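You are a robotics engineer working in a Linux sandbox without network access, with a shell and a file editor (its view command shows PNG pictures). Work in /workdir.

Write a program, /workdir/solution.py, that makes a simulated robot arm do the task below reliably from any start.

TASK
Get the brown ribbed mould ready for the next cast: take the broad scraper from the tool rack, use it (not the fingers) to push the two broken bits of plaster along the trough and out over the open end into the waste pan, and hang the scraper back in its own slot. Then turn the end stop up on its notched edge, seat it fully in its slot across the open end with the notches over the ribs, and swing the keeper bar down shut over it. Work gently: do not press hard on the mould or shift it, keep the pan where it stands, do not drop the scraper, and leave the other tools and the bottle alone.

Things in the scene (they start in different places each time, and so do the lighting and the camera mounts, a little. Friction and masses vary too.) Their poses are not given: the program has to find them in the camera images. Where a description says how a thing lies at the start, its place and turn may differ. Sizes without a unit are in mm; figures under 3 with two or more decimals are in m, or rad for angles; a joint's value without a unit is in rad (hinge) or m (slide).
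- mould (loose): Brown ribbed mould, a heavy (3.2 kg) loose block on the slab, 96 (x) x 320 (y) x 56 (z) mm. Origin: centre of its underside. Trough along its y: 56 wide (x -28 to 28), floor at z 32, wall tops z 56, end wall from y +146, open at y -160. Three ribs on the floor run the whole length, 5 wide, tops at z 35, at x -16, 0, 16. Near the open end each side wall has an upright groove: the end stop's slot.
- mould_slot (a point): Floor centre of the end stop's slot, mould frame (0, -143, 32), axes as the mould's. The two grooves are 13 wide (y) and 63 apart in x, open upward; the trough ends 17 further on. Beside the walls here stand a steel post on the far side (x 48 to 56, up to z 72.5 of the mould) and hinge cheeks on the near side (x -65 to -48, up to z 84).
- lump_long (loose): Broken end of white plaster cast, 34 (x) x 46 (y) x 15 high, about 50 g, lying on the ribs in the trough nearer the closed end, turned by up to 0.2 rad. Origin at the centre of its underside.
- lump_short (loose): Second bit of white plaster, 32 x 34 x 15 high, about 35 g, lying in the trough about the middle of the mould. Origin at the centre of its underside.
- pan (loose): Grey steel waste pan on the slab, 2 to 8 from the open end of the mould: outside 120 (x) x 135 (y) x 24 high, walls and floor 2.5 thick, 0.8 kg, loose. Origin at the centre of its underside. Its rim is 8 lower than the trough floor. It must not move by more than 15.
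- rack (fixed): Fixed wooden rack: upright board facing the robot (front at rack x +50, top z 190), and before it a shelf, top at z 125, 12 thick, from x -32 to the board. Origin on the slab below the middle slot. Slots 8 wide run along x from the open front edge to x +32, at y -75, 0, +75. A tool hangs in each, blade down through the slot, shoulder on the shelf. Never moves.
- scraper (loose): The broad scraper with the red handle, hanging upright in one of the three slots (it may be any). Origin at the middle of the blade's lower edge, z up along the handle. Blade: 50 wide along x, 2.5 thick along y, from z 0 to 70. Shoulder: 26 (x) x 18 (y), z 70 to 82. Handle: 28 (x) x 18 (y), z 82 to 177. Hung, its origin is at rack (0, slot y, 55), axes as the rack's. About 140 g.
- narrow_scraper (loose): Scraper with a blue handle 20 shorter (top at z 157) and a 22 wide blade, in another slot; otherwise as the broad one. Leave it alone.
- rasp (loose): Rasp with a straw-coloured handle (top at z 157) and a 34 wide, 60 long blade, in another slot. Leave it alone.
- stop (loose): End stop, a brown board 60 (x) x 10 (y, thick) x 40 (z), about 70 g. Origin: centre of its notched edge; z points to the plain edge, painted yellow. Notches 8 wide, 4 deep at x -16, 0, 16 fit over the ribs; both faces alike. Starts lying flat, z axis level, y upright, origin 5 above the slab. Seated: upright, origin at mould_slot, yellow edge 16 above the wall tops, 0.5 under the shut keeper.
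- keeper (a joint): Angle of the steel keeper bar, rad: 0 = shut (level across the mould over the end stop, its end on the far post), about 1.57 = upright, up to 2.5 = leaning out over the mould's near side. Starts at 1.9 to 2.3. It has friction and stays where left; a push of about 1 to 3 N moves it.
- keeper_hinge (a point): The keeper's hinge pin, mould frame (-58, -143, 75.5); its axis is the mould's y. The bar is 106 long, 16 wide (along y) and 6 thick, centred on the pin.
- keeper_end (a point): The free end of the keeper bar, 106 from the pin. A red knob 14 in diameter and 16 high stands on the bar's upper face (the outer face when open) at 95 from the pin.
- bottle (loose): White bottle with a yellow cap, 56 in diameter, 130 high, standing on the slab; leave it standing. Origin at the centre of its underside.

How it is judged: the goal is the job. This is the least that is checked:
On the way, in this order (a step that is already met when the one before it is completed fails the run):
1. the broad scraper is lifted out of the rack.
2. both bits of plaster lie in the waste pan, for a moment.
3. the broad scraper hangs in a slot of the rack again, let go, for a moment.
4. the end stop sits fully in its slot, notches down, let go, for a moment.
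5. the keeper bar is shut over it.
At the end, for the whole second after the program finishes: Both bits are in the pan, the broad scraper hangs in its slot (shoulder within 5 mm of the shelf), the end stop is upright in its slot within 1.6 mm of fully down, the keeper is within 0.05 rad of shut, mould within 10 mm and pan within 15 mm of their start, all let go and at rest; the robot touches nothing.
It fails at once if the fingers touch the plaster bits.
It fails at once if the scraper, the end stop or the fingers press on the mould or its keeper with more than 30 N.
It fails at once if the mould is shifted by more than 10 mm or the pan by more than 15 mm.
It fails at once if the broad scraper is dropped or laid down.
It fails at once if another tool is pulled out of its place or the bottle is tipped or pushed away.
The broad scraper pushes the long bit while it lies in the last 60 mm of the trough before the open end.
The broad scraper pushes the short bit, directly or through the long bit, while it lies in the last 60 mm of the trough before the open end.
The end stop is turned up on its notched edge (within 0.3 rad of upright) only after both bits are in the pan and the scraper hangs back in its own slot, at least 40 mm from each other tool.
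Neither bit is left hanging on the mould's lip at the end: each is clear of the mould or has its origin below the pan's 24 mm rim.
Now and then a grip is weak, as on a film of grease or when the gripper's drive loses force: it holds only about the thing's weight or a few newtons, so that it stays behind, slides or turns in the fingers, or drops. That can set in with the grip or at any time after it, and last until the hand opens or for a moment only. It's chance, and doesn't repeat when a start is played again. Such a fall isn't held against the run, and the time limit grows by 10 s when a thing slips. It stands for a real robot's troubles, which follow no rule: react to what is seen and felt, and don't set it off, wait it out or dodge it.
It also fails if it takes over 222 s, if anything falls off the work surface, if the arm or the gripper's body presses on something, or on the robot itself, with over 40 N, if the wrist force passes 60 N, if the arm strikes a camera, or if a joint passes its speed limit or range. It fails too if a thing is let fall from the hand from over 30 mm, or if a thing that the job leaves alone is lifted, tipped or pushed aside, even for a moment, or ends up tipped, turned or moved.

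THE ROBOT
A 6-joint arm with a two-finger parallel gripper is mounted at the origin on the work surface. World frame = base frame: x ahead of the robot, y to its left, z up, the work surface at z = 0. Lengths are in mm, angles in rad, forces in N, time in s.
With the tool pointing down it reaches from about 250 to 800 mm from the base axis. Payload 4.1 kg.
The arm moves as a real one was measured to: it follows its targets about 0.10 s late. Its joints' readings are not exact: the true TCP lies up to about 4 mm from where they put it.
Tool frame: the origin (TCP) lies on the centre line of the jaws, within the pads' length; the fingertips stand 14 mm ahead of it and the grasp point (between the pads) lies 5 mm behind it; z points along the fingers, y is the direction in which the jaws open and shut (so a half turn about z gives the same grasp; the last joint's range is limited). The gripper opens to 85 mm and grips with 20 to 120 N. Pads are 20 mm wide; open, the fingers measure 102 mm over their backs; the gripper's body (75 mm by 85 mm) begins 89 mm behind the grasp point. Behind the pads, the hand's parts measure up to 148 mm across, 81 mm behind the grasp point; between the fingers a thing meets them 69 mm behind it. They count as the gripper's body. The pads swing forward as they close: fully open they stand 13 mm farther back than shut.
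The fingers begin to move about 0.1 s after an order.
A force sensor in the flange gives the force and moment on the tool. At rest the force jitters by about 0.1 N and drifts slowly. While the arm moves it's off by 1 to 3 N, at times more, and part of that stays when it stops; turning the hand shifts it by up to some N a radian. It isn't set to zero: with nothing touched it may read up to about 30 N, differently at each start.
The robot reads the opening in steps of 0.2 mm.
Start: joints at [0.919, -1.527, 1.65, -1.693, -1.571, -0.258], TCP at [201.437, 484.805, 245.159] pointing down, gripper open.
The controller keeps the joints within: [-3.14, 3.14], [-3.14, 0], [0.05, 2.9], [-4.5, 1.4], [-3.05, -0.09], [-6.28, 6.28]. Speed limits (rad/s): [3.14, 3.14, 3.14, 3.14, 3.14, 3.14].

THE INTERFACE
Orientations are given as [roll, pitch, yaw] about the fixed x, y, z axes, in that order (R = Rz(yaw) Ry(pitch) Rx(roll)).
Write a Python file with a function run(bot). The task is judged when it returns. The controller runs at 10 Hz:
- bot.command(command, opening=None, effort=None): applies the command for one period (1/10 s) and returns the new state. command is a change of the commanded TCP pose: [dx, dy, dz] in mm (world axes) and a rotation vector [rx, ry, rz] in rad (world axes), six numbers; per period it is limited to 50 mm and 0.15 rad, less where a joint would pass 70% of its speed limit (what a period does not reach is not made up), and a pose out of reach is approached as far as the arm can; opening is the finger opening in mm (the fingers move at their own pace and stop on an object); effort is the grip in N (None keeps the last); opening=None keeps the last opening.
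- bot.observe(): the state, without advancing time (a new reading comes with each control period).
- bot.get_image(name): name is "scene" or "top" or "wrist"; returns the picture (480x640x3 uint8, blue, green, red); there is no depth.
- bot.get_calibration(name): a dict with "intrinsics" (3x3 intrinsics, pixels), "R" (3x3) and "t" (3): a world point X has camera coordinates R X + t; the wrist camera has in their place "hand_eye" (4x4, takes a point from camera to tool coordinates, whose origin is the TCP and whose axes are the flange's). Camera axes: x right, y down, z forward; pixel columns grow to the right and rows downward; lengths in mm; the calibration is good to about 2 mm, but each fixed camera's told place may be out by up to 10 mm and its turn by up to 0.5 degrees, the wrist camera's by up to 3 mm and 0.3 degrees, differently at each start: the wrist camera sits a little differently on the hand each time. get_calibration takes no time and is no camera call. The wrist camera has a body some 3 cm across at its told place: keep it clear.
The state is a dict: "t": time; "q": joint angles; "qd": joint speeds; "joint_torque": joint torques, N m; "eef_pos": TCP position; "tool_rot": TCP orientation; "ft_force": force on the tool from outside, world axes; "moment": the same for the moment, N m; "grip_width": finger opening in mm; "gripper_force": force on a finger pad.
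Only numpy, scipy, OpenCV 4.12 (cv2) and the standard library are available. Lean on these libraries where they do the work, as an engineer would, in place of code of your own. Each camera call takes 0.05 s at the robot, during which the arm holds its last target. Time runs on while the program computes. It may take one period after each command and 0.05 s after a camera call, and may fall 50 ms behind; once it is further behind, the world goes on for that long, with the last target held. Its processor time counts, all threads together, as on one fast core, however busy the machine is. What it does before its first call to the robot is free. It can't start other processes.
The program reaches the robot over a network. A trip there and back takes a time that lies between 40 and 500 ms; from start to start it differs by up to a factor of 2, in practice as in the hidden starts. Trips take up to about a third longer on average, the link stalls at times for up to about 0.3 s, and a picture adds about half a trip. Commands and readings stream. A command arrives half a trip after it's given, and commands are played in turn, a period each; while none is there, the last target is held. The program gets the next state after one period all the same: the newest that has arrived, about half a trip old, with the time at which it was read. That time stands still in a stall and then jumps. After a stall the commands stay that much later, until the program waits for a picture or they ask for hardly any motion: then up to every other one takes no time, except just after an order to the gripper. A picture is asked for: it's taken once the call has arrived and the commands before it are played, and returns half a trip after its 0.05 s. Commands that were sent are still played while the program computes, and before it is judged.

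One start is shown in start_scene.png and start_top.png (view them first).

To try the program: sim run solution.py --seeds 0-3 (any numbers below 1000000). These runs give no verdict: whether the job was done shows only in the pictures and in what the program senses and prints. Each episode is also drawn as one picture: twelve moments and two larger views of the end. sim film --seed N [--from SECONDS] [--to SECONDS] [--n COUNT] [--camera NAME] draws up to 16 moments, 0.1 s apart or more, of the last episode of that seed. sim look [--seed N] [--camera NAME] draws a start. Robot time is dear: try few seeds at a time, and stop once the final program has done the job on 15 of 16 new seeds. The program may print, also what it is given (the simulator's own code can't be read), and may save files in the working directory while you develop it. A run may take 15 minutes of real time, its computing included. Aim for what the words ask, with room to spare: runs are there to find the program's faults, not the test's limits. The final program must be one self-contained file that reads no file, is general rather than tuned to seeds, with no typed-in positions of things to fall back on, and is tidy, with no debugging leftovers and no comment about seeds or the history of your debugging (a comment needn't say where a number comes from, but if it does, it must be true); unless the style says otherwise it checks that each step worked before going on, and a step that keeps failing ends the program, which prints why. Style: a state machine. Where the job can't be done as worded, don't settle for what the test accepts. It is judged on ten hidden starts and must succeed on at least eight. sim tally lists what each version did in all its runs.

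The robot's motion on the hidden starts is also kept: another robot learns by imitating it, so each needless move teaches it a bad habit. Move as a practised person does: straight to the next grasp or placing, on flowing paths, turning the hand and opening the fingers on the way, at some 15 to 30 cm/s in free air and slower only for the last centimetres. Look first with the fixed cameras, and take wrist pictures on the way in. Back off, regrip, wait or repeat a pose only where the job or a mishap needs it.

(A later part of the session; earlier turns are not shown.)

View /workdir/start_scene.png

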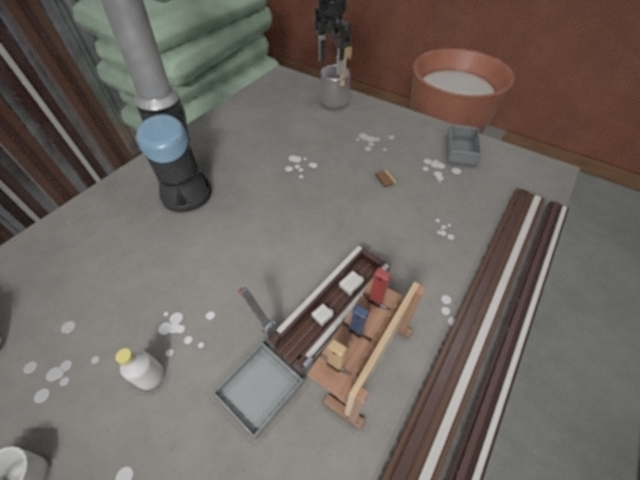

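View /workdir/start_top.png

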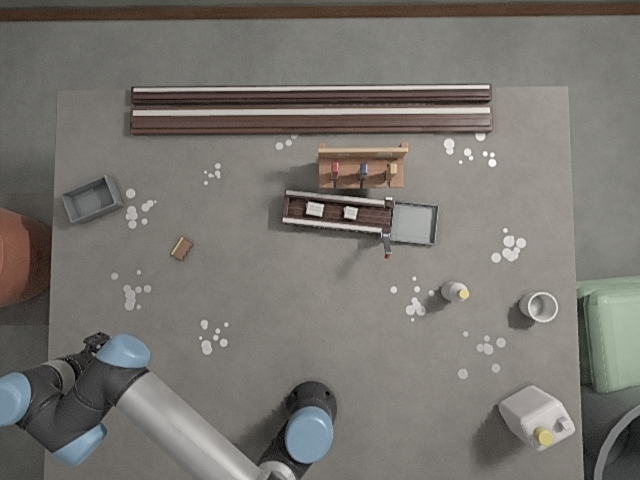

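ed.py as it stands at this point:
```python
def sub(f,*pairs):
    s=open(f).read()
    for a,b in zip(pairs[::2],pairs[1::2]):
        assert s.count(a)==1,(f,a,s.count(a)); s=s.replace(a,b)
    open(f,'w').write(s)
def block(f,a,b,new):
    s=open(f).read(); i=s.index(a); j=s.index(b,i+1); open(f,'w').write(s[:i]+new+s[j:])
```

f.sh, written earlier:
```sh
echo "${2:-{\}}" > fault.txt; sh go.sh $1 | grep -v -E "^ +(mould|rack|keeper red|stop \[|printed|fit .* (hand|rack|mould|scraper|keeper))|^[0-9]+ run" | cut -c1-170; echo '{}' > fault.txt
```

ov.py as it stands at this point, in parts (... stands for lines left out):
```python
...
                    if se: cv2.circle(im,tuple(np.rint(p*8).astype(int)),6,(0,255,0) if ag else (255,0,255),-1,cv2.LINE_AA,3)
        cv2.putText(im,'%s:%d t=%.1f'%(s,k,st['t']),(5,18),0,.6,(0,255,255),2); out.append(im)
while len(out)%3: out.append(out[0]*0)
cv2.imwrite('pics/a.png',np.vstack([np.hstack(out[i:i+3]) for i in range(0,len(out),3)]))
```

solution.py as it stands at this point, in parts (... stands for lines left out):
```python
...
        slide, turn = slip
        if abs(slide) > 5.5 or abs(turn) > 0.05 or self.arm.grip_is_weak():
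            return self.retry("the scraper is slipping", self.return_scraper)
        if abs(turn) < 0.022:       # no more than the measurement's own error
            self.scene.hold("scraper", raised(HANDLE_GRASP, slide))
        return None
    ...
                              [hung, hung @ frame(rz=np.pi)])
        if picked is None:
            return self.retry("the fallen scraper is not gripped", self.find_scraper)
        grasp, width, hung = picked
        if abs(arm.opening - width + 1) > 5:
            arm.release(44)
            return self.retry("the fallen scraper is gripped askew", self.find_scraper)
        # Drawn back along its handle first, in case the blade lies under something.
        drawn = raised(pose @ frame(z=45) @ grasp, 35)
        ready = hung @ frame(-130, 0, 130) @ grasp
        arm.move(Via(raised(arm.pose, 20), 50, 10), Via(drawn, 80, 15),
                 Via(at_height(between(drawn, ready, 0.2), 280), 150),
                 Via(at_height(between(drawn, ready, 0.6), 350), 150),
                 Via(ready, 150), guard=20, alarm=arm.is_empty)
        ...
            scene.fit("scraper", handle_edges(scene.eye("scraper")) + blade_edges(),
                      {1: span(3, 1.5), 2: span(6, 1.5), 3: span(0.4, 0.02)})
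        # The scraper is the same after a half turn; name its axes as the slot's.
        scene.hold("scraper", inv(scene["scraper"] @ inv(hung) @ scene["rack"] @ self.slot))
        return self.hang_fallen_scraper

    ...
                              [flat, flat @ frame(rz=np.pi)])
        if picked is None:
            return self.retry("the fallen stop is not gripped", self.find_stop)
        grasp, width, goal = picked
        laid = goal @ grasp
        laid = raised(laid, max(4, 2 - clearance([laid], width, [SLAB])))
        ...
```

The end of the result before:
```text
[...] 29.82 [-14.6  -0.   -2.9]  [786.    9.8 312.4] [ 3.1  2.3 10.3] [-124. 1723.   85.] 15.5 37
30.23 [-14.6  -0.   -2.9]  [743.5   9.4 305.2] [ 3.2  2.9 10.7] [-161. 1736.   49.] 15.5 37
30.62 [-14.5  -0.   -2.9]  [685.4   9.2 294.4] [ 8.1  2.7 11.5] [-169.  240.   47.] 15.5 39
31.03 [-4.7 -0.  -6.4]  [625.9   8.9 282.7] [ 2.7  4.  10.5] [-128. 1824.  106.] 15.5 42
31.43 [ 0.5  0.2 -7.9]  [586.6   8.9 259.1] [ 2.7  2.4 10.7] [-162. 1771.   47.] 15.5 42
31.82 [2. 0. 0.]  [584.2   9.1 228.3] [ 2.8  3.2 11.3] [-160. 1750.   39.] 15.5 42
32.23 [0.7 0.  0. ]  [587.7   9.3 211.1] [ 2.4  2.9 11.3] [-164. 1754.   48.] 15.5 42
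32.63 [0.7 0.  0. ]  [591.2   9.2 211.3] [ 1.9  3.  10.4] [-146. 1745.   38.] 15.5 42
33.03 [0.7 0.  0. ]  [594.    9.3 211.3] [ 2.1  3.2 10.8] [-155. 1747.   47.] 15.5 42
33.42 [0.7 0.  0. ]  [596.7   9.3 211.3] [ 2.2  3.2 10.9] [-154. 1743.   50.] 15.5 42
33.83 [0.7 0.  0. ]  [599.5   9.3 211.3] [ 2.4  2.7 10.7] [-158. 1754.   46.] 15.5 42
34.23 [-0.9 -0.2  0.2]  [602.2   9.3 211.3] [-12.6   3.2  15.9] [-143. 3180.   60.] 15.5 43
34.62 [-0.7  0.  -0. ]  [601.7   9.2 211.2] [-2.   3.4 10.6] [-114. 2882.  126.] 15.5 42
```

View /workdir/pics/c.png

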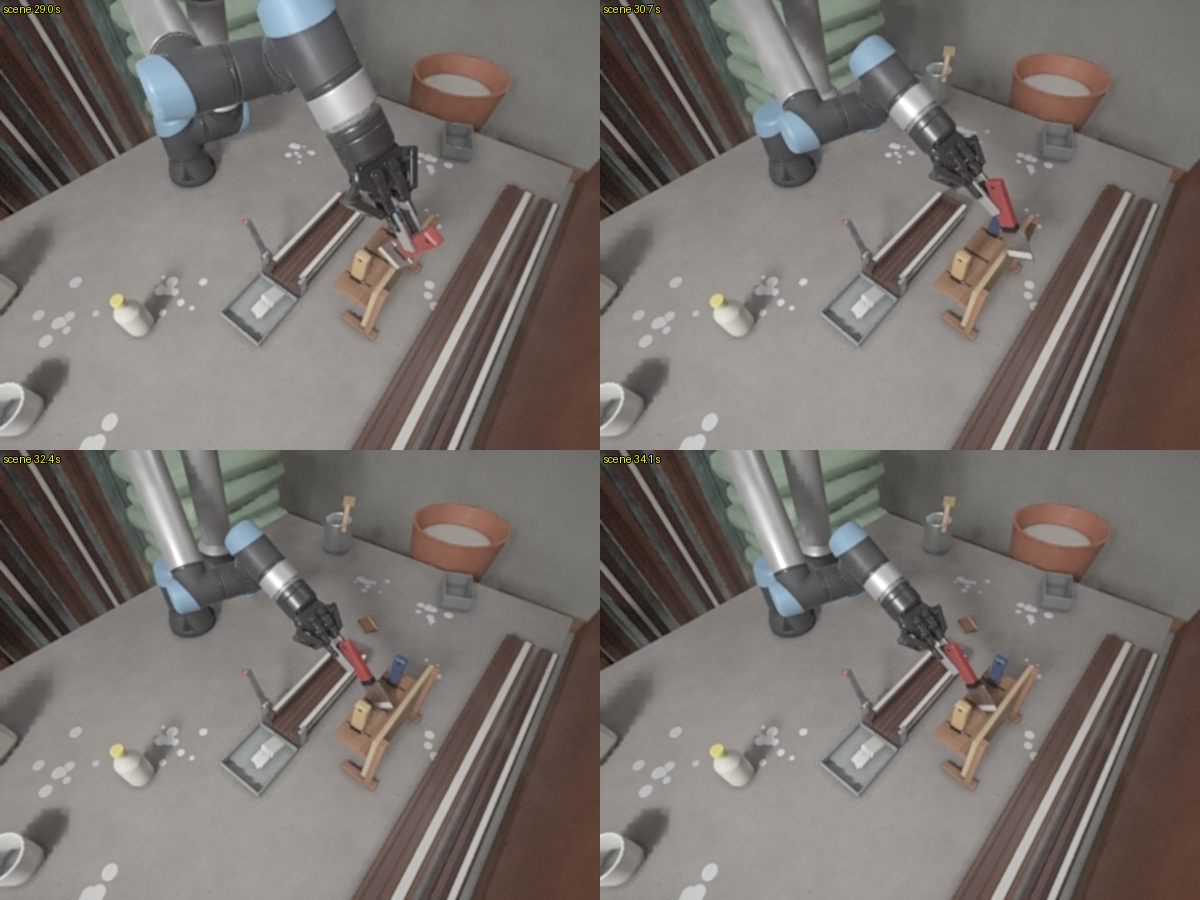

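```bash
cd /workdir; python3 - <<'E'
from ed import *
sub('p3.py','grasp, width, hung = picked','grasp, width, goal = picked','''        # Drawn back along its handle first, in case the blade lies under something.
        drawn = raised(pose @ frame(z=45) @ grasp, 35)
        ready = hung @ frame(-130, 0, 130) @ grasp
''','''        x, y, _ = (inv(scene["rack"]) @ pose)[:3, 3]
        under_shelf = x > -60 and abs(y) < 140
        drawn = raised(pose @ frame(z=45 if under_shelf else 0) @ grasp, 35)
        ready = frame(-130, 0, 130) @ goal @ grasp
''','Via(raised(arm.pose, 20), 50, 10), Via(drawn','Via(raised(arm.pose, 15), 50, 10), Via(drawn','ready, 0.2), 280','ready, 0.3), 280','inv(hung) @ scene["rack"] @ self.slot))','inv(goal) @ hung))','abs(turn) < 0.022:       #','abs(turn) < 0.028:       #')
E
sh f.sh 8 "{'at':(1,69,3,5)}"; sh f.sh 7 "{'at':(1,66,3,6)}"; grep "slip scraper" all.log | tail -5; awk 'length>100' solution.py; wc -l solution.py; sed -n '/^# ---.* the job/,$p' solution.py | head -330
```

```bash
cd /workdir; sed -n '/^# ---.* the job/,$p' solution.py | tail -n +331; python3 - <<'E'
import pickle,numpy as np,cv2
from scipy.spatial.transform import Rotation as R
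L=pickle.load(open('d/r111.pkl','rb')); S={s['t']:s for _,_,s in L['st']+L['pics']}; t=np.array(sorted(S)); P=np.array([S[k]['eef_pos'] for k in t]); r=R.from_euler('xyz',[S[k]['tool_rot'] for k in t])
im=np.full((900,1600,3),255,'u1'); pl=lambda x,y,c:cv2.polylines(im,[np.int32(np.c_[x,y])],0,c,1,cv2.LINE_AA)
pl(t[1:]*40,380-np.linalg.norm(np.diff(P,axis=0),axis=1)/np.diff(t),(0,0,0)); pl(t[1:]*40,380-100*(r[1:]*r[:-1].inv()).magnitude()/np.diff(t),(0,0,255)); pl(t*40,380-np.array([S[k]['grip_width'] for k in t]),(255,0,0))
pl(520-P[:,1],1100-P[:,0],(0,0,0)); pl(1330-P[:,1],850-P[:,2],(0,0,0)); cv2.imwrite('pics/a.png',im)
E
```

View /workdir/pics/a.png

```text
seed 8: ran (91.32 s, 2.06 s of it while the program computed)
  peaks (forces smoothed over 0.04 s; joint_speed as a share of its limit): {'wrist_N': 14.08, 'joint_speed': 0.48}
    INJECT 12.15
    12.7 s: the stroke was broken off
    13.2 s: the scraper is not in the fingers
    locate [ -561. -1748.  -604. -1988.] [ 528.33 -346.58   13.62] [-0.89  0.44 -0.1 ]
    pick 18 [-15.26   0.   143.32   0.     2.24  -0.  ] [ 0.44  0.63 -0.64] [ 0.79  0.   -0.62] 16
    GUARD 23.3583 [-1.06 -0.83  3.82]
    25.0 s: the fallen scraper is not gripped
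    locate [-3276. -3196. -2308. -3196.] [ 524.78 -355.34   11.74] [-0.05 -1.   -0.07]
    pick 28 [  0.    -9.45 143.99  -1.71  -1.71  -0.79] [ 0.18  0.68 -0.71] [ 0.   -0.76 -0.65] 16
    GUARD 50.9667 [-1.55 -0.15  4.86]
    GUARD 66.0917 [-0.38 13.42  1.49]
    67.7 s: the stroke was broken off
    68.1 s: the scraper is slipping
    70.9 s: the scraper is slipping
    GUARD 78.5333 [-0.7   2.57 10.71]
    80.2 s: the stroke was broken off
    GUARD 83.3167 [-0.98  2.82 13.78]
    85.0 s: the stroke was broken off
    GUARD 88.1167 [-0.19  1.61 12.86]
    89.8 s: the stroke was broken off
    Stopped: 5 times over, the stroke was broken off.
    margin 1.6 4 31.7
seed 7: ran (20.19 s, 1.1 s of it while the program computed)
  peaks (forces smoothed over 0.04 s; joint_speed as a share of its limit): {'wrist_N': 3.62, 'joint_speed': 0.43}
    INJECT 11.3667
    12.4 s: the scraper is not in the fingers
    left 0 0.46
    bits 3428
    locate [-3374. -3457. -3882. -2602.] [ 734.01 -214.49    7.85] [ 0.  1. -0.]
    Stopped: the scraper lies where the hand cannot take it.
    margin 4.0 7 11.7583
    slip scraper [-0.   -0.    4.85  0.05 36.1   0.04]
    slip scraper [-0.   -0.    4.88  0.04 36.12  0.04]
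    slip scraper [-0.   -0.    4.83  0.12 36.55  0.18]
    slip scraper [-0.   -0.    4.74  0.09 36.09  0.11]
    slip scraper [-0.   -0.   -0.28  0.13  7.22  0.2 ]
1555 solution.py
# ----------------------------------------------------------------- the job

# Doubts in a pose: along x, y and z, and about them.
ROUGHLY_PLACED = (8, 8, 0, 0, 0, 0.04)
STANDING = (3, 4, 1, 0, 0, 0.06)
SCRAPING_HEIGHT = 39.0      # of the blade's edge: 4 above the ribs
CARRYING_HEIGHT = 135.0     # 10 above the rack's shelf
GROOVE_DEPTH = 24.0
TRIES = 5


class Job:
    """The state machine: each state is a method that returns the next state."""

    def __init__(self, bot):
        self.arm = Arm(bot)
        self.scene = Scene(self.arm)
        self.top_shift = None       # corrects the top camera's told place
        self.slot = None            # the hung scraper's pose in the rack's frame
        self.keeper = None          # the keeper's angle
        self.flat_stop = None       # the lying stop's rough pose
        self.bits = None            # the box round both bits, once they are in the pan
        self.mishaps = Counter()

    def retry(self, why, state):
        """Go to a state that puts a mishap right, unless that mishap keeps coming."""
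        print(f"{self.arm.state['t']:.1f} s: {why}")
        self.mishaps[why] += 1
        if self.mishaps[why] >= TRIES:
            raise Failure(f"{TRIES} times over, {why}")
        self.scene.loosen("mould", (0.5, 0.5, 0, 0, 0, 0.003))
        return state

    def fixed_view(self, name):
        calibration, to_camera = self.arm.bot.get_calibration(name), np.eye(4)
        to_camera[:3, :3], to_camera[:3, 3] = calibration["R"], calibration["t"]
        pose = inv(to_camera)
        if name == "top" and self.top_shift is not None:
            pose = self.top_shift @ pose
        return View(self.arm.picture(name), np.array(calibration["intrinsics"]), pose)

    def obstacles(self, slab=True):
        """What the hand must keep clear of, as (pose, box) solids."""
        rack, mould = self.scene["rack"], self.scene["mould"]
        tools = [((-14, y - 9, 125), (14, y + 9, 212)) for y in (-75, 0, 75)
                 if y != self.slot[1, 3]]
        groups = [(rack, SHAPES["rack"] + tools), (mould, SHAPES["mould"] + PAN),
                  (keeper_frame(mould, self.keeper), SHAPES["keeper"])]
        if self.bits:
            groups.append((mould, [self.bits]))
        if "scraper" not in self.scene.lost and not self.scene.in_hand["scraper"]:
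            groups.append((self.scene["scraper"], SHAPES["scraper"]))
        solids = [(pose, box) for pose, boxes in groups for box in boxes]
        return solids + [SLAB] if slab else solids

    def travel(self, goal, opening, leave=None):
        """Take the empty hand to goal, by way of the pose leave if there is one."""
        arm = self.arm
        if leave is None and clearance([arm.pose], 85, self.obstacles()) < 20:
            leave = raised(arm.pose, np.clip(goal[2, 3] - arm.pose[2, 3], 0, 90))
        start, vias = (arm.pose, []) if leave is None else (leave, [Via(leave, 200, 20)])
        vias += route(start, goal, max(opening, arm.opening), self.obstacles())
        if abs(arm.target[5]) > 3 and arm.plan(vias) is None:
            # The last joint has no room for the short way round.
            high = at_height(start, 280)
            unwound = high @ frame(rz=-2.5 * np.sign(arm.target[5]))
            vias = [Via(high), Via(unwound)] + route(unwound, goal, 85, self.obstacles())
        if not arm.move(*vias, guard=25, opening=opening):
            raise Failure("the hand met something on its way")

    def search(self, name):
        """Find a fallen thing's pose from two wrist pictures; None if it is not seen."""
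        scene = self.scene
        lost = self.arm.last_held if scene.in_hand[name] else scene[name][:3, 3]
        scene.lose(name, lost)
        if name == "scraper":
            ignored = apply(keeper_frame(scene["mould"], self.keeper),
                            corners(((78, -16, -10), (112, 16, 32))))
        else:
            ignored = apply(scene["rack"], corners(((-36, -122, 0), (100, 122, 232))))

        def view_from(x, y):
            x = np.clip(x, 330, scene["rack"][0, 3] - 70)
            self.travel(placed(FACES_GRASP, (x, y, 270)), 85)
            scene.look()
            return colour_maps(name, scene.view(), ignored)

        for dx, dy in ((0, 0), (-140, 0), (50, -200), (50, 200)):
            first = view_from(lost[0] + dx, lost[1] + dy)
            near = spot(first, lost)
            if near is not None:
                break
        else:
            return None
        if abs(near[1] - first.pose[1, 3]) > 170 or not 70 < first.project(near)[1] < 250:
            first = view_from(near[0], near[1] + np.copysign(80, first.pose[1, 3] - near[1]))
        self.fit_mould()
        second = view_from(near[0] + 60, near[1] + np.copysign(90, near[1] - first.pose[1, 3]))
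        mould = [(scene["mould"], box) for box in SHAPES["mould"]]
        return locate(name, [first, second], near, mould + [SLAB])

    def pick_up(self, name, pose, centres, goals):
        """Grip a fallen thing so that it can be brought to one of the goal poses.

        Returns the grasp, its width and that goal, or None if nothing was gripped.
        """
        arm, solids, options = self.arm, self.obstacles(), []
        for grasp, width, cost in grasps_of(pose, SHAPES[name][0], centres, solids):
            for goal in goals:
                tool = goal @ grasp
                if tool[2, 2] < -0.5 and clearance([raised(tool, 14)], width + 12, solids) > 1:
                    turn = sum(norm(coords(inv(pose @ grasp) @ T)[3:]) for T in (arm.pose, tool))
                    options.append((cost + 3 * tool[2, 2] + turn / 5, grasp, width, goal))
        for _, grasp, width, goal in sorted(options, key=lambda option: option[0]):
            tool = pose @ grasp
            vias = [Via(short_of(short_of(tool))), Via(raised(goal @ grasp, 100))]
            if arm.plan(vias) is not None:
                break
        else:
            raise Failure(f"the {name} lies where the hand cannot take it")
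        self.scene.put(name, pose, np.zeros(6))
        before = short_of(tool)
        self.travel(before, width + 13)
        if arm.move(Via(between(tool, before, 0.4), 80), Via(tool, 10), guard=4):
            arm.grip(width, 35)
            if not arm.is_empty():
                self.scene.hold(name, grasp)
                return grasp, width, goal
            arm.release(width + 13)
        arm.move(Via(before, 100))
        return None

    def fit_mould(self):
        """Fit the mould to the last picture, searching for it if its place is in doubt."""
        scene = self.scene
        if scene.doubt("mould") < 3:
            if scene.fit("mould", mould_edges()):
                return True
            scene.loosen("mould", (3, 3, 0, 0, 0, 0.02))
        half = 1.5 * min(np.ceil(1.3 * scene.doubt("mould")), 12)
        grid = {0: span(half, 1.5), 1: span(half, 1.5), 5: span(0.05, 0.01)}
        return scene.fit("mould", mould_edges(), grid)

    def survey(self):
        """Find everything roughly, and the wrist camera's place from the fingers."""
        scene, top = self.scene, self.fixed_view("top")
        mould, rack = find_mould(top), find_rack(top)
        redness = slot_redness(top, rack)
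        self.slot = frame(0, max(redness, key=redness.get), 55)
        self.keeper = open_keeper_angle(top, mould)
        self.flat_stop = find_flat_stop(top, np.arange(150, 700, 2.0), span(600, 2.0), rack)
        if self.flat_stop is None:
            return self.retry("the end stop is not to be seen", self.survey)
        scene.look()
        grid = {0: span(5, 0.4), 1: span(5, 0.4), 2: span(3, 1.5)}
        if not scene.fit("hand", finger_edges(self.arm.opening), grid, need=0.6):
            return self.retry("the wrist camera does not see the fingertips", self.survey)
        scene.put("rack", rack, ROUGHLY_PLACED)
        scene.put("mould", mould, ROUGHLY_PLACED)
        self.expect_hung_scraper()
        return self.approach_scraper

    # The scraper

    def expect_hung_scraper(self):
        self.scene.put("scraper", self.scene["rack"] @ self.slot,
                       (4, 1.5, 0.3, 0.004, 0.004, 0.02), pivot=(0, 0, 70))

    def above_slot(self):
        return self.scene["rack"] @ self.slot @ frame(-6, 0, 212) @ DOWN

    def blade_at(self, y, z, x=0.0):
        """The tool pose that puts the blade's edge at this place of the mould."""
        return self.scene["mould"] @ frame(x, y, z) @ inv(self.scene["scraper"])

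    def slip_of(self, name, grasp, edges, depth):
        """Measure how far a held thing has slid and turned; None if that is not seen."""
        scene, pivot = self.scene, grasp[:3, 3]
        scene.put(name, inv(grasp), (0.3, 0.2, depth / 3, 0.003, 0.15, 0.003), True, pivot)
        grid = {2: np.arange(-depth, 6, 0.5), 4: span(0.5, 0.02)}
        ends = [edge for edge in edges if abs(edge.a[1] - edge.b[1]) > 1]
        if not (scene.fit(name, ends, need=0.7) or scene.fit(name, ends, grid, need=0.7)):
            return None
        moved = coords(inv(frame(*pivot)) @ grasp @ scene[name] @ frame(*pivot))
        return -moved[2], moved[4]

    def scraper_trouble(self):
        """Look at the held scraper; the state that puts it right, if it needs one."""
        self.scene.look()
        if not self.arm.holds(18):
            self.scene.lose("scraper", self.arm.last_held)
            x, y, _ = apply(inv(self.above_slot()), self.arm.last_held)
            left_behind = x > -45 and abs(y) < 10
            return self.retry("the scraper is not in the fingers",
                              self.approach_scraper if left_behind else self.find_scraper)
        eye = apply(HANDLE_GRASP, self.scene.hand_eye[:3, 3])
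        slip = self.slip_of("scraper", HANDLE_GRASP, handle_edges(eye), 64)
        if slip is None:
            return self.retry("the held scraper cannot be made out", self.return_scraper)
        slide, turn = slip
        if abs(slide) > 5.5 or abs(turn) > 0.05 or self.arm.grip_is_weak():
            return self.retry("the scraper is slipping", self.return_scraper)
        if abs(turn) < 0.028:       # no more than the measurement's own error
            self.scene.hold("scraper", raised(HANDLE_GRASP, slide))
        return None

    def approach_scraper(self):
        scene = self.scene
        self.travel(self.above_slot(), 44)
        scene.look()
        if self.top_shift is None:
            rough = scene["rack"]
            scene.lose("scraper", scene["scraper"][:3, 3])
            grid = {0: span(27, 1.5), 1: span(27, 1.5), 5: span(0.045, 0.015)}
            if not scene.fit("rack", rack_edges(), grid):
                return self.retry("the rack is not where it seemed", self.approach_scraper)
            self.top_shift = frame(*(scene["rack"] - rough)[:3, 3])
            scene.put("mould", self.top_shift @ scene["mould"], ROUGHLY_PLACED)
            self.flat_stop = self.top_shift @ self.flat_stop
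        self.expect_hung_scraper()
        grid = {0: np.arange(-25, 9.0), 1: span(4, 1)}
        if not scene.fit("scraper", handle_edges(scene.eye("scraper")), grid):
            return self.retry("the scraper does not hang in its slot", self.find_scraper)
        return self.approach_stop if self.bits else self.take_scraper

    def take_scraper(self):
        """Lift the scraper out of its slot and carry it over the trough's closed end."""
        arm, scene = self.arm, self.scene
        grasp = placed(scene["rack"] @ DOWN, (scene["scraper"] @ HANDLE_GRASP)[:3, 3])
        if not arm.move(Via(raised(grasp, 68), 150, 15), Via(grasp, 140), guard=8):
            return self.retry("the fingers met the handle", self.approach_scraper)
        if not arm.grip(18, 25):
            arm.release(44)
            return self.retry("the handle is not gripped", self.approach_scraper)
        scene.hold("scraper", HANDLE_GRASP)
        lifted = raised(grasp, CARRYING_HEIGHT - 55)
        arrived = arm.move(Via(lifted, 200, 30), Via(lifted @ frame(-68), blend=15),
                           Via(self.blade_at(128, CARRYING_HEIGHT, -6)), alarm=arm.grip_is_weak)
        return self.scraper_trouble() or (
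            self.scrape if arrived else self.retry("the grip gave way", self.return_scraper))

    def scrape(self):
        """Push both bits along the trough and over its end in one stroke."""
        arm, scene = self.arm, self.scene
        if not self.fit_mould():
            scene.look()
            return self.retry("the mould is not where it seemed", self.scrape)
        if not arm.move(Via(self.blade_at(135, 72), 220, 14),
                        Via(self.blade_at(135, SCRAPING_HEIGHT), 60, 5),
                        Via(self.blade_at(-105, SCRAPING_HEIGHT), 130, 2),
                        Via(self.blade_at(-180, SCRAPING_HEIGHT), 65, 6),
                        Via(self.blade_at(-180, CARRYING_HEIGHT), 220),
                        guard=7, alarm=arm.grip_is_weak):
            return self.retry("the stroke was broken off", self.leave_trough)
        trouble = self.scraper_trouble()
        self.fit_mould()
        mould, solids = scene["mould"], scene.solids(but="mould")
        if not trough_is_clear(scene.view(), mould, solids):
            return trouble or self.retry("plaster is left on the mould", self.leave_trough)
        # The steel pan may glare for one camera.
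        self.bits = (bits_in_pan(scene.view(), mould, solids)
                     or bits_in_pan(self.fixed_view("scene"), mould, solids))
        if trouble or self.bits:
            return trouble or self.return_scraper
        return self.retry("the bits are not both in the pan", self.leave_trough)

    def leave_trough(self):
        """Go back over the closed end for another stroke."""
        arm = self.arm
        trouble = self.scraper_trouble()
        if trouble == self.return_scraper and self.scene.world("scraper")[2, 3] < 37:
            # It has slid down and stands on the ribs: lifted as it is, it would fall.
            arm.release(24)
            arm.grip(18, 25)
        if trouble:
            return trouble
        start = self.blade_at(128, CARRYING_HEIGHT, -6)
        arm.move(Via(at_height(arm.pose, start[2, 3]), 200), Via(start))
        return self.scraper_trouble() or self.scrape

    def return_scraper(self):
        """Carry the scraper over its slot, coming from the slot's open end."""
        arm, scene = self.arm, self.scene
        hung, held = scene["rack"] @ self.slot, inv(scene["scraper"])
        over = at_height(hung, CARRYING_HEIGHT)
        x, y, z = (inv(hung) @ arm.pose @ scene["scraper"])[:3, 3]
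        if x > -68 and abs(y) < 6:
            return self.hang_scraper
        vias = [Via(over @ frame(-68) @ held, blend=30), Via(over @ held)]
        if z + 55 < CARRYING_HEIGHT - 6:
            vias.insert(0, Via(raised(arm.pose, CARRYING_HEIGHT - 55 - z), 200, 10))
        if not arm.move(*vias, alarm=arm.is_empty):
            return self.scraper_trouble() or self.retry("the way to the rack is blocked",
                                                        self.return_scraper)
        trouble = self.scraper_trouble()
        if not arm.holds(18):
            return trouble
        scene.fit("rack", rack_edges())
        return self.hang_scraper

    def hang_scraper(self):
        arm, scene = self.arm, self.scene
        hung = scene["rack"] @ self.slot @ inv(scene["scraper"])
        height = max(arm.pose[2, 3] - hung[2, 3], 12)
        if not arm.move(Via(raised(hung, height), 100, 6), Via(raised(hung, 11), 140, 3),
                        Via(raised(hung, 2.3), 30), guard=6):
            return self.scraper_trouble() or self.retry("the blade missed its slot",
                                                        self.return_scraper)
        arm.release(44)
        self.expect_hung_scraper()
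        return self.leave_rack

    def leave_rack(self):
        clear = at_height(self.arm.pose, self.above_slot()[2, 3])
        if self.bits:
            return partial(self.approach_stop, clear)
        self.arm.move(Via(clear, 200, 15), Via(self.above_slot()))
        return self.approach_scraper

    def find_scraper(self):
        """Pick the fallen scraper up by its handle and bring it upright over its slot."""
        arm, scene = self.arm, self.scene
        pose, hung = self.search("scraper"), scene["rack"] @ self.slot
        if pose is None:
            return self.retry("the fallen scraper is not to be seen", self.approach_scraper)
        picked = self.pick_up("scraper", pose, [(0, 0, z) for z in (135, 150, 120, 163)],
                              [hung, hung @ frame(rz=np.pi)])
        if picked is None:
            return self.retry("the fallen scraper is not gripped", self.find_scraper)
        grasp, width, goal = picked
```

```text
        if abs(arm.opening - width + 1) > 5:
            arm.release(44)
            return self.retry("the fallen scraper is gripped askew", self.find_scraper)
        x, y, _ = (inv(scene["rack"]) @ pose)[:3, 3]
        under_shelf = x > -60 and abs(y) < 140
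        drawn = raised(pose @ frame(z=45 if under_shelf else 0) @ grasp, 35)
        ready = frame(-130, 0, 130) @ goal @ grasp
        arm.move(Via(raised(arm.pose, 15), 50, 10), Via(drawn, 80, 15),
                 Via(at_height(between(drawn, ready, 0.3), 280), 150),
                 Via(at_height(between(drawn, ready, 0.6), 350), 150),
                 Via(ready, 150), guard=20, alarm=arm.is_empty)
        if arm.is_empty():
            return self.retry("the scraper fell again", self.find_scraper)
        if width > 23:
            # Held across its width it may have sagged, which shows from its flat side.
            scene.look()
            scene.put("scraper", inv(grasp), (0.3, 1.5, 2, 0.3, 0.01, 0.02), True,
                      apply(grasp, (0, 0, 6)))
            scene.fit("scraper", handle_edges(scene.eye("scraper")) + blade_edges(),
                      {1: span(3, 1.5), 2: span(6, 1.5), 3: span(0.4, 0.02)})
        # The scraper is the same after a half turn; name its axes as the slot's.
        scene.hold("scraper", inv(scene["scraper"] @ inv(goal) @ hung))
        return self.hang_fallen_scraper

    def hang_fallen_scraper(self):
        """Feel the blade in from the slot's open end, where its lean matters least."""
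        arm, scene = self.arm, self.scene

        def at(x, y, z):
            return scene["rack"] @ self.slot @ frame(x, y, z) @ inv(scene["scraper"])

        arm.move(Via(at(-76, 0, 90), 150), Via(at(-72, 0, 28), 80))
        for y in (0, -3.5, 3.5, -7, 7):
            arm.move(Via(at(-68, y, 28), 40))
            arm.move(Via(at(-46, y, 28), 7, 1), Via(at(-6, y, 28), 20), guard=4)
            if arm.pose[0, 3] > at(-44, y, 28)[0, 3]:       # past the shelf's edge
                arm.move(Via(raised(arm.pose, -36), 8), guard=3)
                arm.release(44)
                self.expect_hung_scraper()
                arm.move(Via(raised(arm.pose @ frame(z=-30), 60), 150))
                return self.approach_scraper
        raise Failure("the blade does not find its slot")

    # The end stop

    def approach_stop(self, leave=None):
        """Come in, leaning over its yellow edge, to where the stop lies flat."""
        scene, lean = self.scene, self.lean_for(self.flat_stop)
        middle = apply(self.flat_stop, (0, 0, 20))
        scene.lose("stop", middle)
        if lean is None:
            return self.retry("there is no room to turn the stop where it lies", self.find_stop)
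        self.travel(short_of(self.flat_stop @ ends_grasp(lean)), 76, leave)
        if leave is not None:       # come from the rack, which the arm no longer hides
            if slot_redness(self.fixed_view("top"), scene["rack"])[self.slot[1, 3]] < 28:
                return self.retry("the scraper is not seen in its slot", self.approach_scraper)
        scene.look()
        xs, ys = middle[:2, None] + span(90, 1.0)
        rough = find_flat_stop(scene.view(), xs, ys, scene["rack"])
        half = 15 if rough is None else 5
        scene.put("stop", self.flat_stop if rough is None else rough, (half, 0, half, 0, 0.06, 0),
                  pivot=(0, 0, 20))
        grid = {0: span(half, 1), 2: span(half, 1), 4: span(0.1, 0.02)}
        if not scene.fit("stop", stop_face_edges(scene.eye("stop")), grid, need=0.6):
            return self.retry("the stop does not lie flat where it did", self.find_stop)
        moved = coords(inv(self.flat_stop) @ scene["stop"])
        self.flat_stop = scene["stop"]
        if norm(moved[:3]) > 25 or norm(moved[3:]) > 0.25:
            return self.retry("the stop has moved", self.approach_stop)
        return partial(self.turn_stop, ends_grasp(lean))

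    def lean_for(self, flat):
        """The best lean at which the hand can take a stop that lies like this, or None."""
        if flat[1, 2] < 0.3 or flat[:2, 2] @ flat[:2, 3] < -0.3 * norm(flat[:2, 3]):
            return None
        for lean in LEANS:
            grasp = flat @ ends_grasp(lean)
            reach = norm(apply(short_of(grasp), (0, 0, -295))[:2])
            if reach < WRIST_REACH and clearance([grasp], 76, self.obstacles(slab=False)) > 6:
                return lean
        return None

    def free_place(self, near, lie, tool_poses):
        """The nearest pose on the slab, lying as given, with room for these tool poses."""
        solids = self.obstacles(slab=False)
        offsets = lattice(span(600, 25), span(600, 25))
        for offset in sorted(offsets, key=norm):
            x, y = near[:2] + offset
            if x < 330 or y < 0 or np.hypot(x, y) > 660:
                continue
            place = placed(self.scene["mould"], (x, y, 0)) @ lie
            if clearance([place @ T for T in tool_poses], 85, solids) > 18:
                return place
        raise Failure("there is no free place for the end stop")

    def turn_stop(self, by_ends):
        """Take the stop by its ends and stand it on the slab on its notched edge."""
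        arm, scene = self.arm, self.scene
        grasp = scene["stop"] @ by_ends
        place = self.free_place(apply(scene["stop"], (0, 0, 12)), np.eye(4),
                                [by_ends, FACES_GRASP])
        standing = place @ by_ends
        if not arm.move(Via(raised(grasp, 14), 150, 8), Via(grasp, 40), guard=6):
            return self.retry("the fingers met the lying stop", self.approach_stop)
        if not arm.grip(60, 20):
            arm.release(76)
            return self.retry("the stop's ends are not gripped", self.approach_stop)
        arm.move(Via(raised(grasp, 19), 150, 14), Via(raised(standing, 16), blend=12),
                 Via(raised(standing, 3), 60, 2), Via(raised(standing, 0.5), 12),
                 alarm=lambda: arm.opening < 50)
        if arm.opening < 50:
            arm.release(76)
            return self.retry("the stop slipped out as it was turned", self.approach_stop)
        arm.release(76)
        scene.put("stop", place, STANDING)
        return partial(self.take_stop, raised(short_of(arm.pose), 10))

    def take_stop(self, leave=None):
        """Take the standing stop by its faces, which leaves its ends free for the grooves."""
        arm, scene = self.arm, self.scene
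        self.travel(raised(scene["stop"] @ FACES_GRASP, 45), 30, leave)
        scene.look()
        grid = {0: span(8, 0.5), 1: span(12, 0.5), 5: span(0.15, 0.03)}
        if not scene.fit("stop", stop_top_edges(), grid, need=0.78):
            return self.retry("the stop does not stand", self.find_stop)
        grasp = scene["stop"] @ FACES_GRASP
        if not arm.move(Via(raised(grasp, 28), 120, 8), Via(grasp, 90), guard=6):
            return self.retry("the fingers met the standing stop", self.take_stop)
        if not arm.grip(10, 20):
            arm.release(30)
            return self.retry("the stop's faces are not gripped", self.take_stop)
        slot = scene["mould"] @ SLOT
        vias = [Via(at_height(grasp, 120), blend=45), Via(slot @ frame(0, 14, 50) @ FACES_GRASP)]
        x, y, _ = (inv(slot) @ grasp)[:3, 3]
        if y > 350 and x > -50:
            vias.insert(1, Via(slot @ frame(-35, 290, 58) @ FACES_GRASP, blend=100))
        elif x < -y / 2 - 20:
            vias.insert(1, Via(slot @ frame(-30, 100, 58) @ FACES_GRASP, blend=50))
        return partial(self.seat_stop, arm.move(*vias, alarm=arm.grip_is_weak))

    def seat_stop(self, arrived=True):
        """Sight the held stop against the mould and lower it down the grooves."""
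        arm, scene = self.arm, self.scene
        scene.look()
        if not arm.holds(10):
            left_behind = not scene.in_hand["stop"] and arm.last_held[2] < 60
            return self.retry("the stop is not in the fingers",
                              self.take_stop if left_behind else self.find_stop)
        slip = self.slip_of("stop", FACES_GRASP, stop_top_edges(), 26)
        if slip is None:
            scene.hold("stop", raised(FACES_GRASP, 20))     # as low as it can hang
        firm = arrived and not arm.grip_is_weak()
        if slip is None or not firm or slip[0] > 12 or abs(slip[1]) > 0.12:
            return self.retry("the stop is slipping", self.put_stop_down)
        slide, turn = slip
        if slide < 3.5:             # no more than the measurement's own error
            scene.hold("stop", raised(FACES_GRASP, slide / 2))
        elif abs(turn) < 0.045:
            scene.hold("stop", raised(FACES_GRASP, slide))
        if not self.fit_mould():
            return self.retry("the slot is not to be seen", self.seat_stop)
        seated = scene["mould"] @ SLOT @ inv(scene["stop"])
        gripped = arm.opening

        def above_grooves():
            return arm.pose[2, 3] - seated[2, 3] > GROOVE_DEPTH - 4

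        def slipping():
            return above_grooves() and (arm.grip_is_weak() or abs(arm.opening - gripped) > 0.3)

        lowered = arm.move(Via(raised(seated, GROOVE_DEPTH + 12), 100, 7),
                           Via(raised(seated, GROOVE_DEPTH + 1.5), 25, 0.5),
                           Via(raised(seated, GROOVE_DEPTH - 1.5), 3, 0.5),
                           Via(raised(seated, GROOVE_DEPTH - 3), 6, 0.5),
                           Via(raised(seated, 5), 35, 1), Via(raised(seated, 1.5), 8),
                           guard=5, alarm=slipping)
        if not lowered and above_grooves():
            arm.move(Via(raised(seated, 50), 100))
            why = "the stop did not enter its grooves"
            return self.retry(why, self.put_stop_down if self.mishaps[why] % 2 else self.seat_stop)
        arm.release(24)
        arm.move(Via(raised(seated, 55), 200))
        return self.check_stop

    def check_stop(self):
        scene = self.scene
        scene.look()
        seat = scene["mould"] @ SLOT
        scene.put("stop", seat, (1, 1, 2, 0.02, 0.005, 0.02))
        self.fit_mould()
        if scene.fit("stop", stop_top_edges(), need=0.78) and scene["stop"][2, 3] < 34.5:
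            return self.shut_keeper
        return self.retry("the stop is not seated", self.find_stop)

    def put_stop_down(self):
        """Stand a slipping stop on the slab, to grip it afresh."""
        arm, scene = self.arm, self.scene
        place = self.free_place(arm.pose[:3, 3], np.eye(4), [FACES_GRASP, ends_grasp(LEANS[0])])
        standing = place @ inv(scene["stop"])
        arm.move(Via(at_height(standing, max(arm.pose[2, 3], standing[2, 3] + 10)), blend=10),
                 Via(raised(standing, 8), 150, 2), Via(raised(standing, 2), 15),
                 alarm=arm.is_empty)
        if arm.is_empty():
            return self.retry("the stop fell from the fingers", self.find_stop)
        arm.release(30)
        scene.put("stop", place, STANDING)
        return self.take_stop

    def find_stop(self):
        """Find the stop after a mishap; unless it lies well, lay it flat on a free place."""
        arm, scene = self.arm, self.scene
        pose = self.search("stop")
        if pose is None:
            return self.retry("the fallen stop is not to be seen", self.find_stop)
        centre = apply(pose, (0, 0, 20))
        if pose[2, 2] > 0.96:
            upright = frame(*pose[:3, 3], rz=np.arctan(pose[1, 0] / pose[0, 0]))
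            if pose[2, 3] < 8:
                scene.put("stop", at_height(upright, 0), STANDING)
            else:
                scene.put("stop", upright, (3, 4, 3, 0, 0, 0.06))
            return self.take_stop
        if abs(pose[2, 1]) > 0.9 and centre[2] < 12:
            self.flat_stop = frame(*centre[:2], rz=np.arctan2(-pose[0, 2], pose[1, 2])) @ FLAT
            if self.lean_for(self.flat_stop):
                return self.approach_stop
        flat = self.free_place(centre, FLAT, [ends_grasp(LEANS[0]), inv(FLAT) @ FACES_GRASP])
        picked = self.pick_up("stop", pose, [(0, 0, 20), (-14, 0, 20), (14, 0, 20), (0, 0, 31)],
                              [flat, flat @ frame(rz=np.pi)])
        if picked is None:
            return self.retry("the fallen stop is not gripped", self.find_stop)
        grasp, width, goal = picked
        laid = goal @ grasp
        laid = raised(laid, max(4, 2 - clearance([laid], width, [SLAB])))
        height = 150 if clearance([at_height(arm.pose, 150)], width, self.obstacles()) > 90 else 290
        carried = arm.move(Via(raised(arm.pose, 25), 40, 5), Via(at_height(arm.pose, height), 200),
                           Via(at_height(laid, height), 200), Via(raised(laid, 18), 200, 5),
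                           Via(laid, 20), guard=28, alarm=arm.is_empty)
        arm.release(width + 13)
        if not carried:
            return self.retry("the fallen stop did not come along", self.find_stop)
        self.flat_stop = flat
        return self.approach_stop

    # The keeper

    def shut_keeper(self):
        """Reach over the open keeper and push its knob round with the shut fingertips."""
        arm, scene = self.arm, self.scene
        mould, angle = scene["mould"], self.keeper
        behind = keeper_push(mould, angle + 0.08, 10)
        vias = [Via(behind, 200, 12)]
        if angle > 1:
            rising = placed(between(arm.pose, behind, 0.4), apply(mould @ SLOT, (-25, 0, 183)))
            vias = [Via(rising, blend=45), Via(at_height(behind, 215), blend=25)] + vias
        vias += [Via(keeper_push(mould, a), 70 if a > angle - 0.2 else 150)
                 for a in np.linspace(max(angle, 0.16), 0.15, 16)]
        vias += [Via(keeper_push(mould, 0.04), 40), Via(keeper_push(mould, 0.008), 8)]
        arm.set_fingers(0, 20)
        arm.move(*vias, guard=10)
        arm.hold()
        x, _, z = apply(inv(mould @ HINGE) @ arm.pose, (0, 0, tip_reach(0)))
        reached = max(np.arctan2(z, x) - np.arctan2(23, 99), 0)
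        arm.move(Via(arm.pose @ frame(z=-50), 200))
        scene.look()
        self.fit_mould()
        scene.put("keeper", keeper_frame(scene["mould"], reached), (0.3, 0.5, 0, 0, 0.2, 0))
        if not scene.fit("keeper", knob_edges(), {4: span(0.3, 0.005)}):
            return self.retry("the keeper did not follow the fingers", self.shut_keeper)
        self.keeper = -coords(inv(scene["mould"]) @ scene["keeper"])[4]
        if self.keeper > 0.035:
            return self.retry("the keeper is not shut", self.shut_keeper)
        return None


def run(bot):
    state = Job(bot).survey
    try:
        while state:
            state = state()
    except Failure as why:
        print(f"Stopped: {why}.")
    else:
        print("Done: the mould is ready for the next cast.")
```

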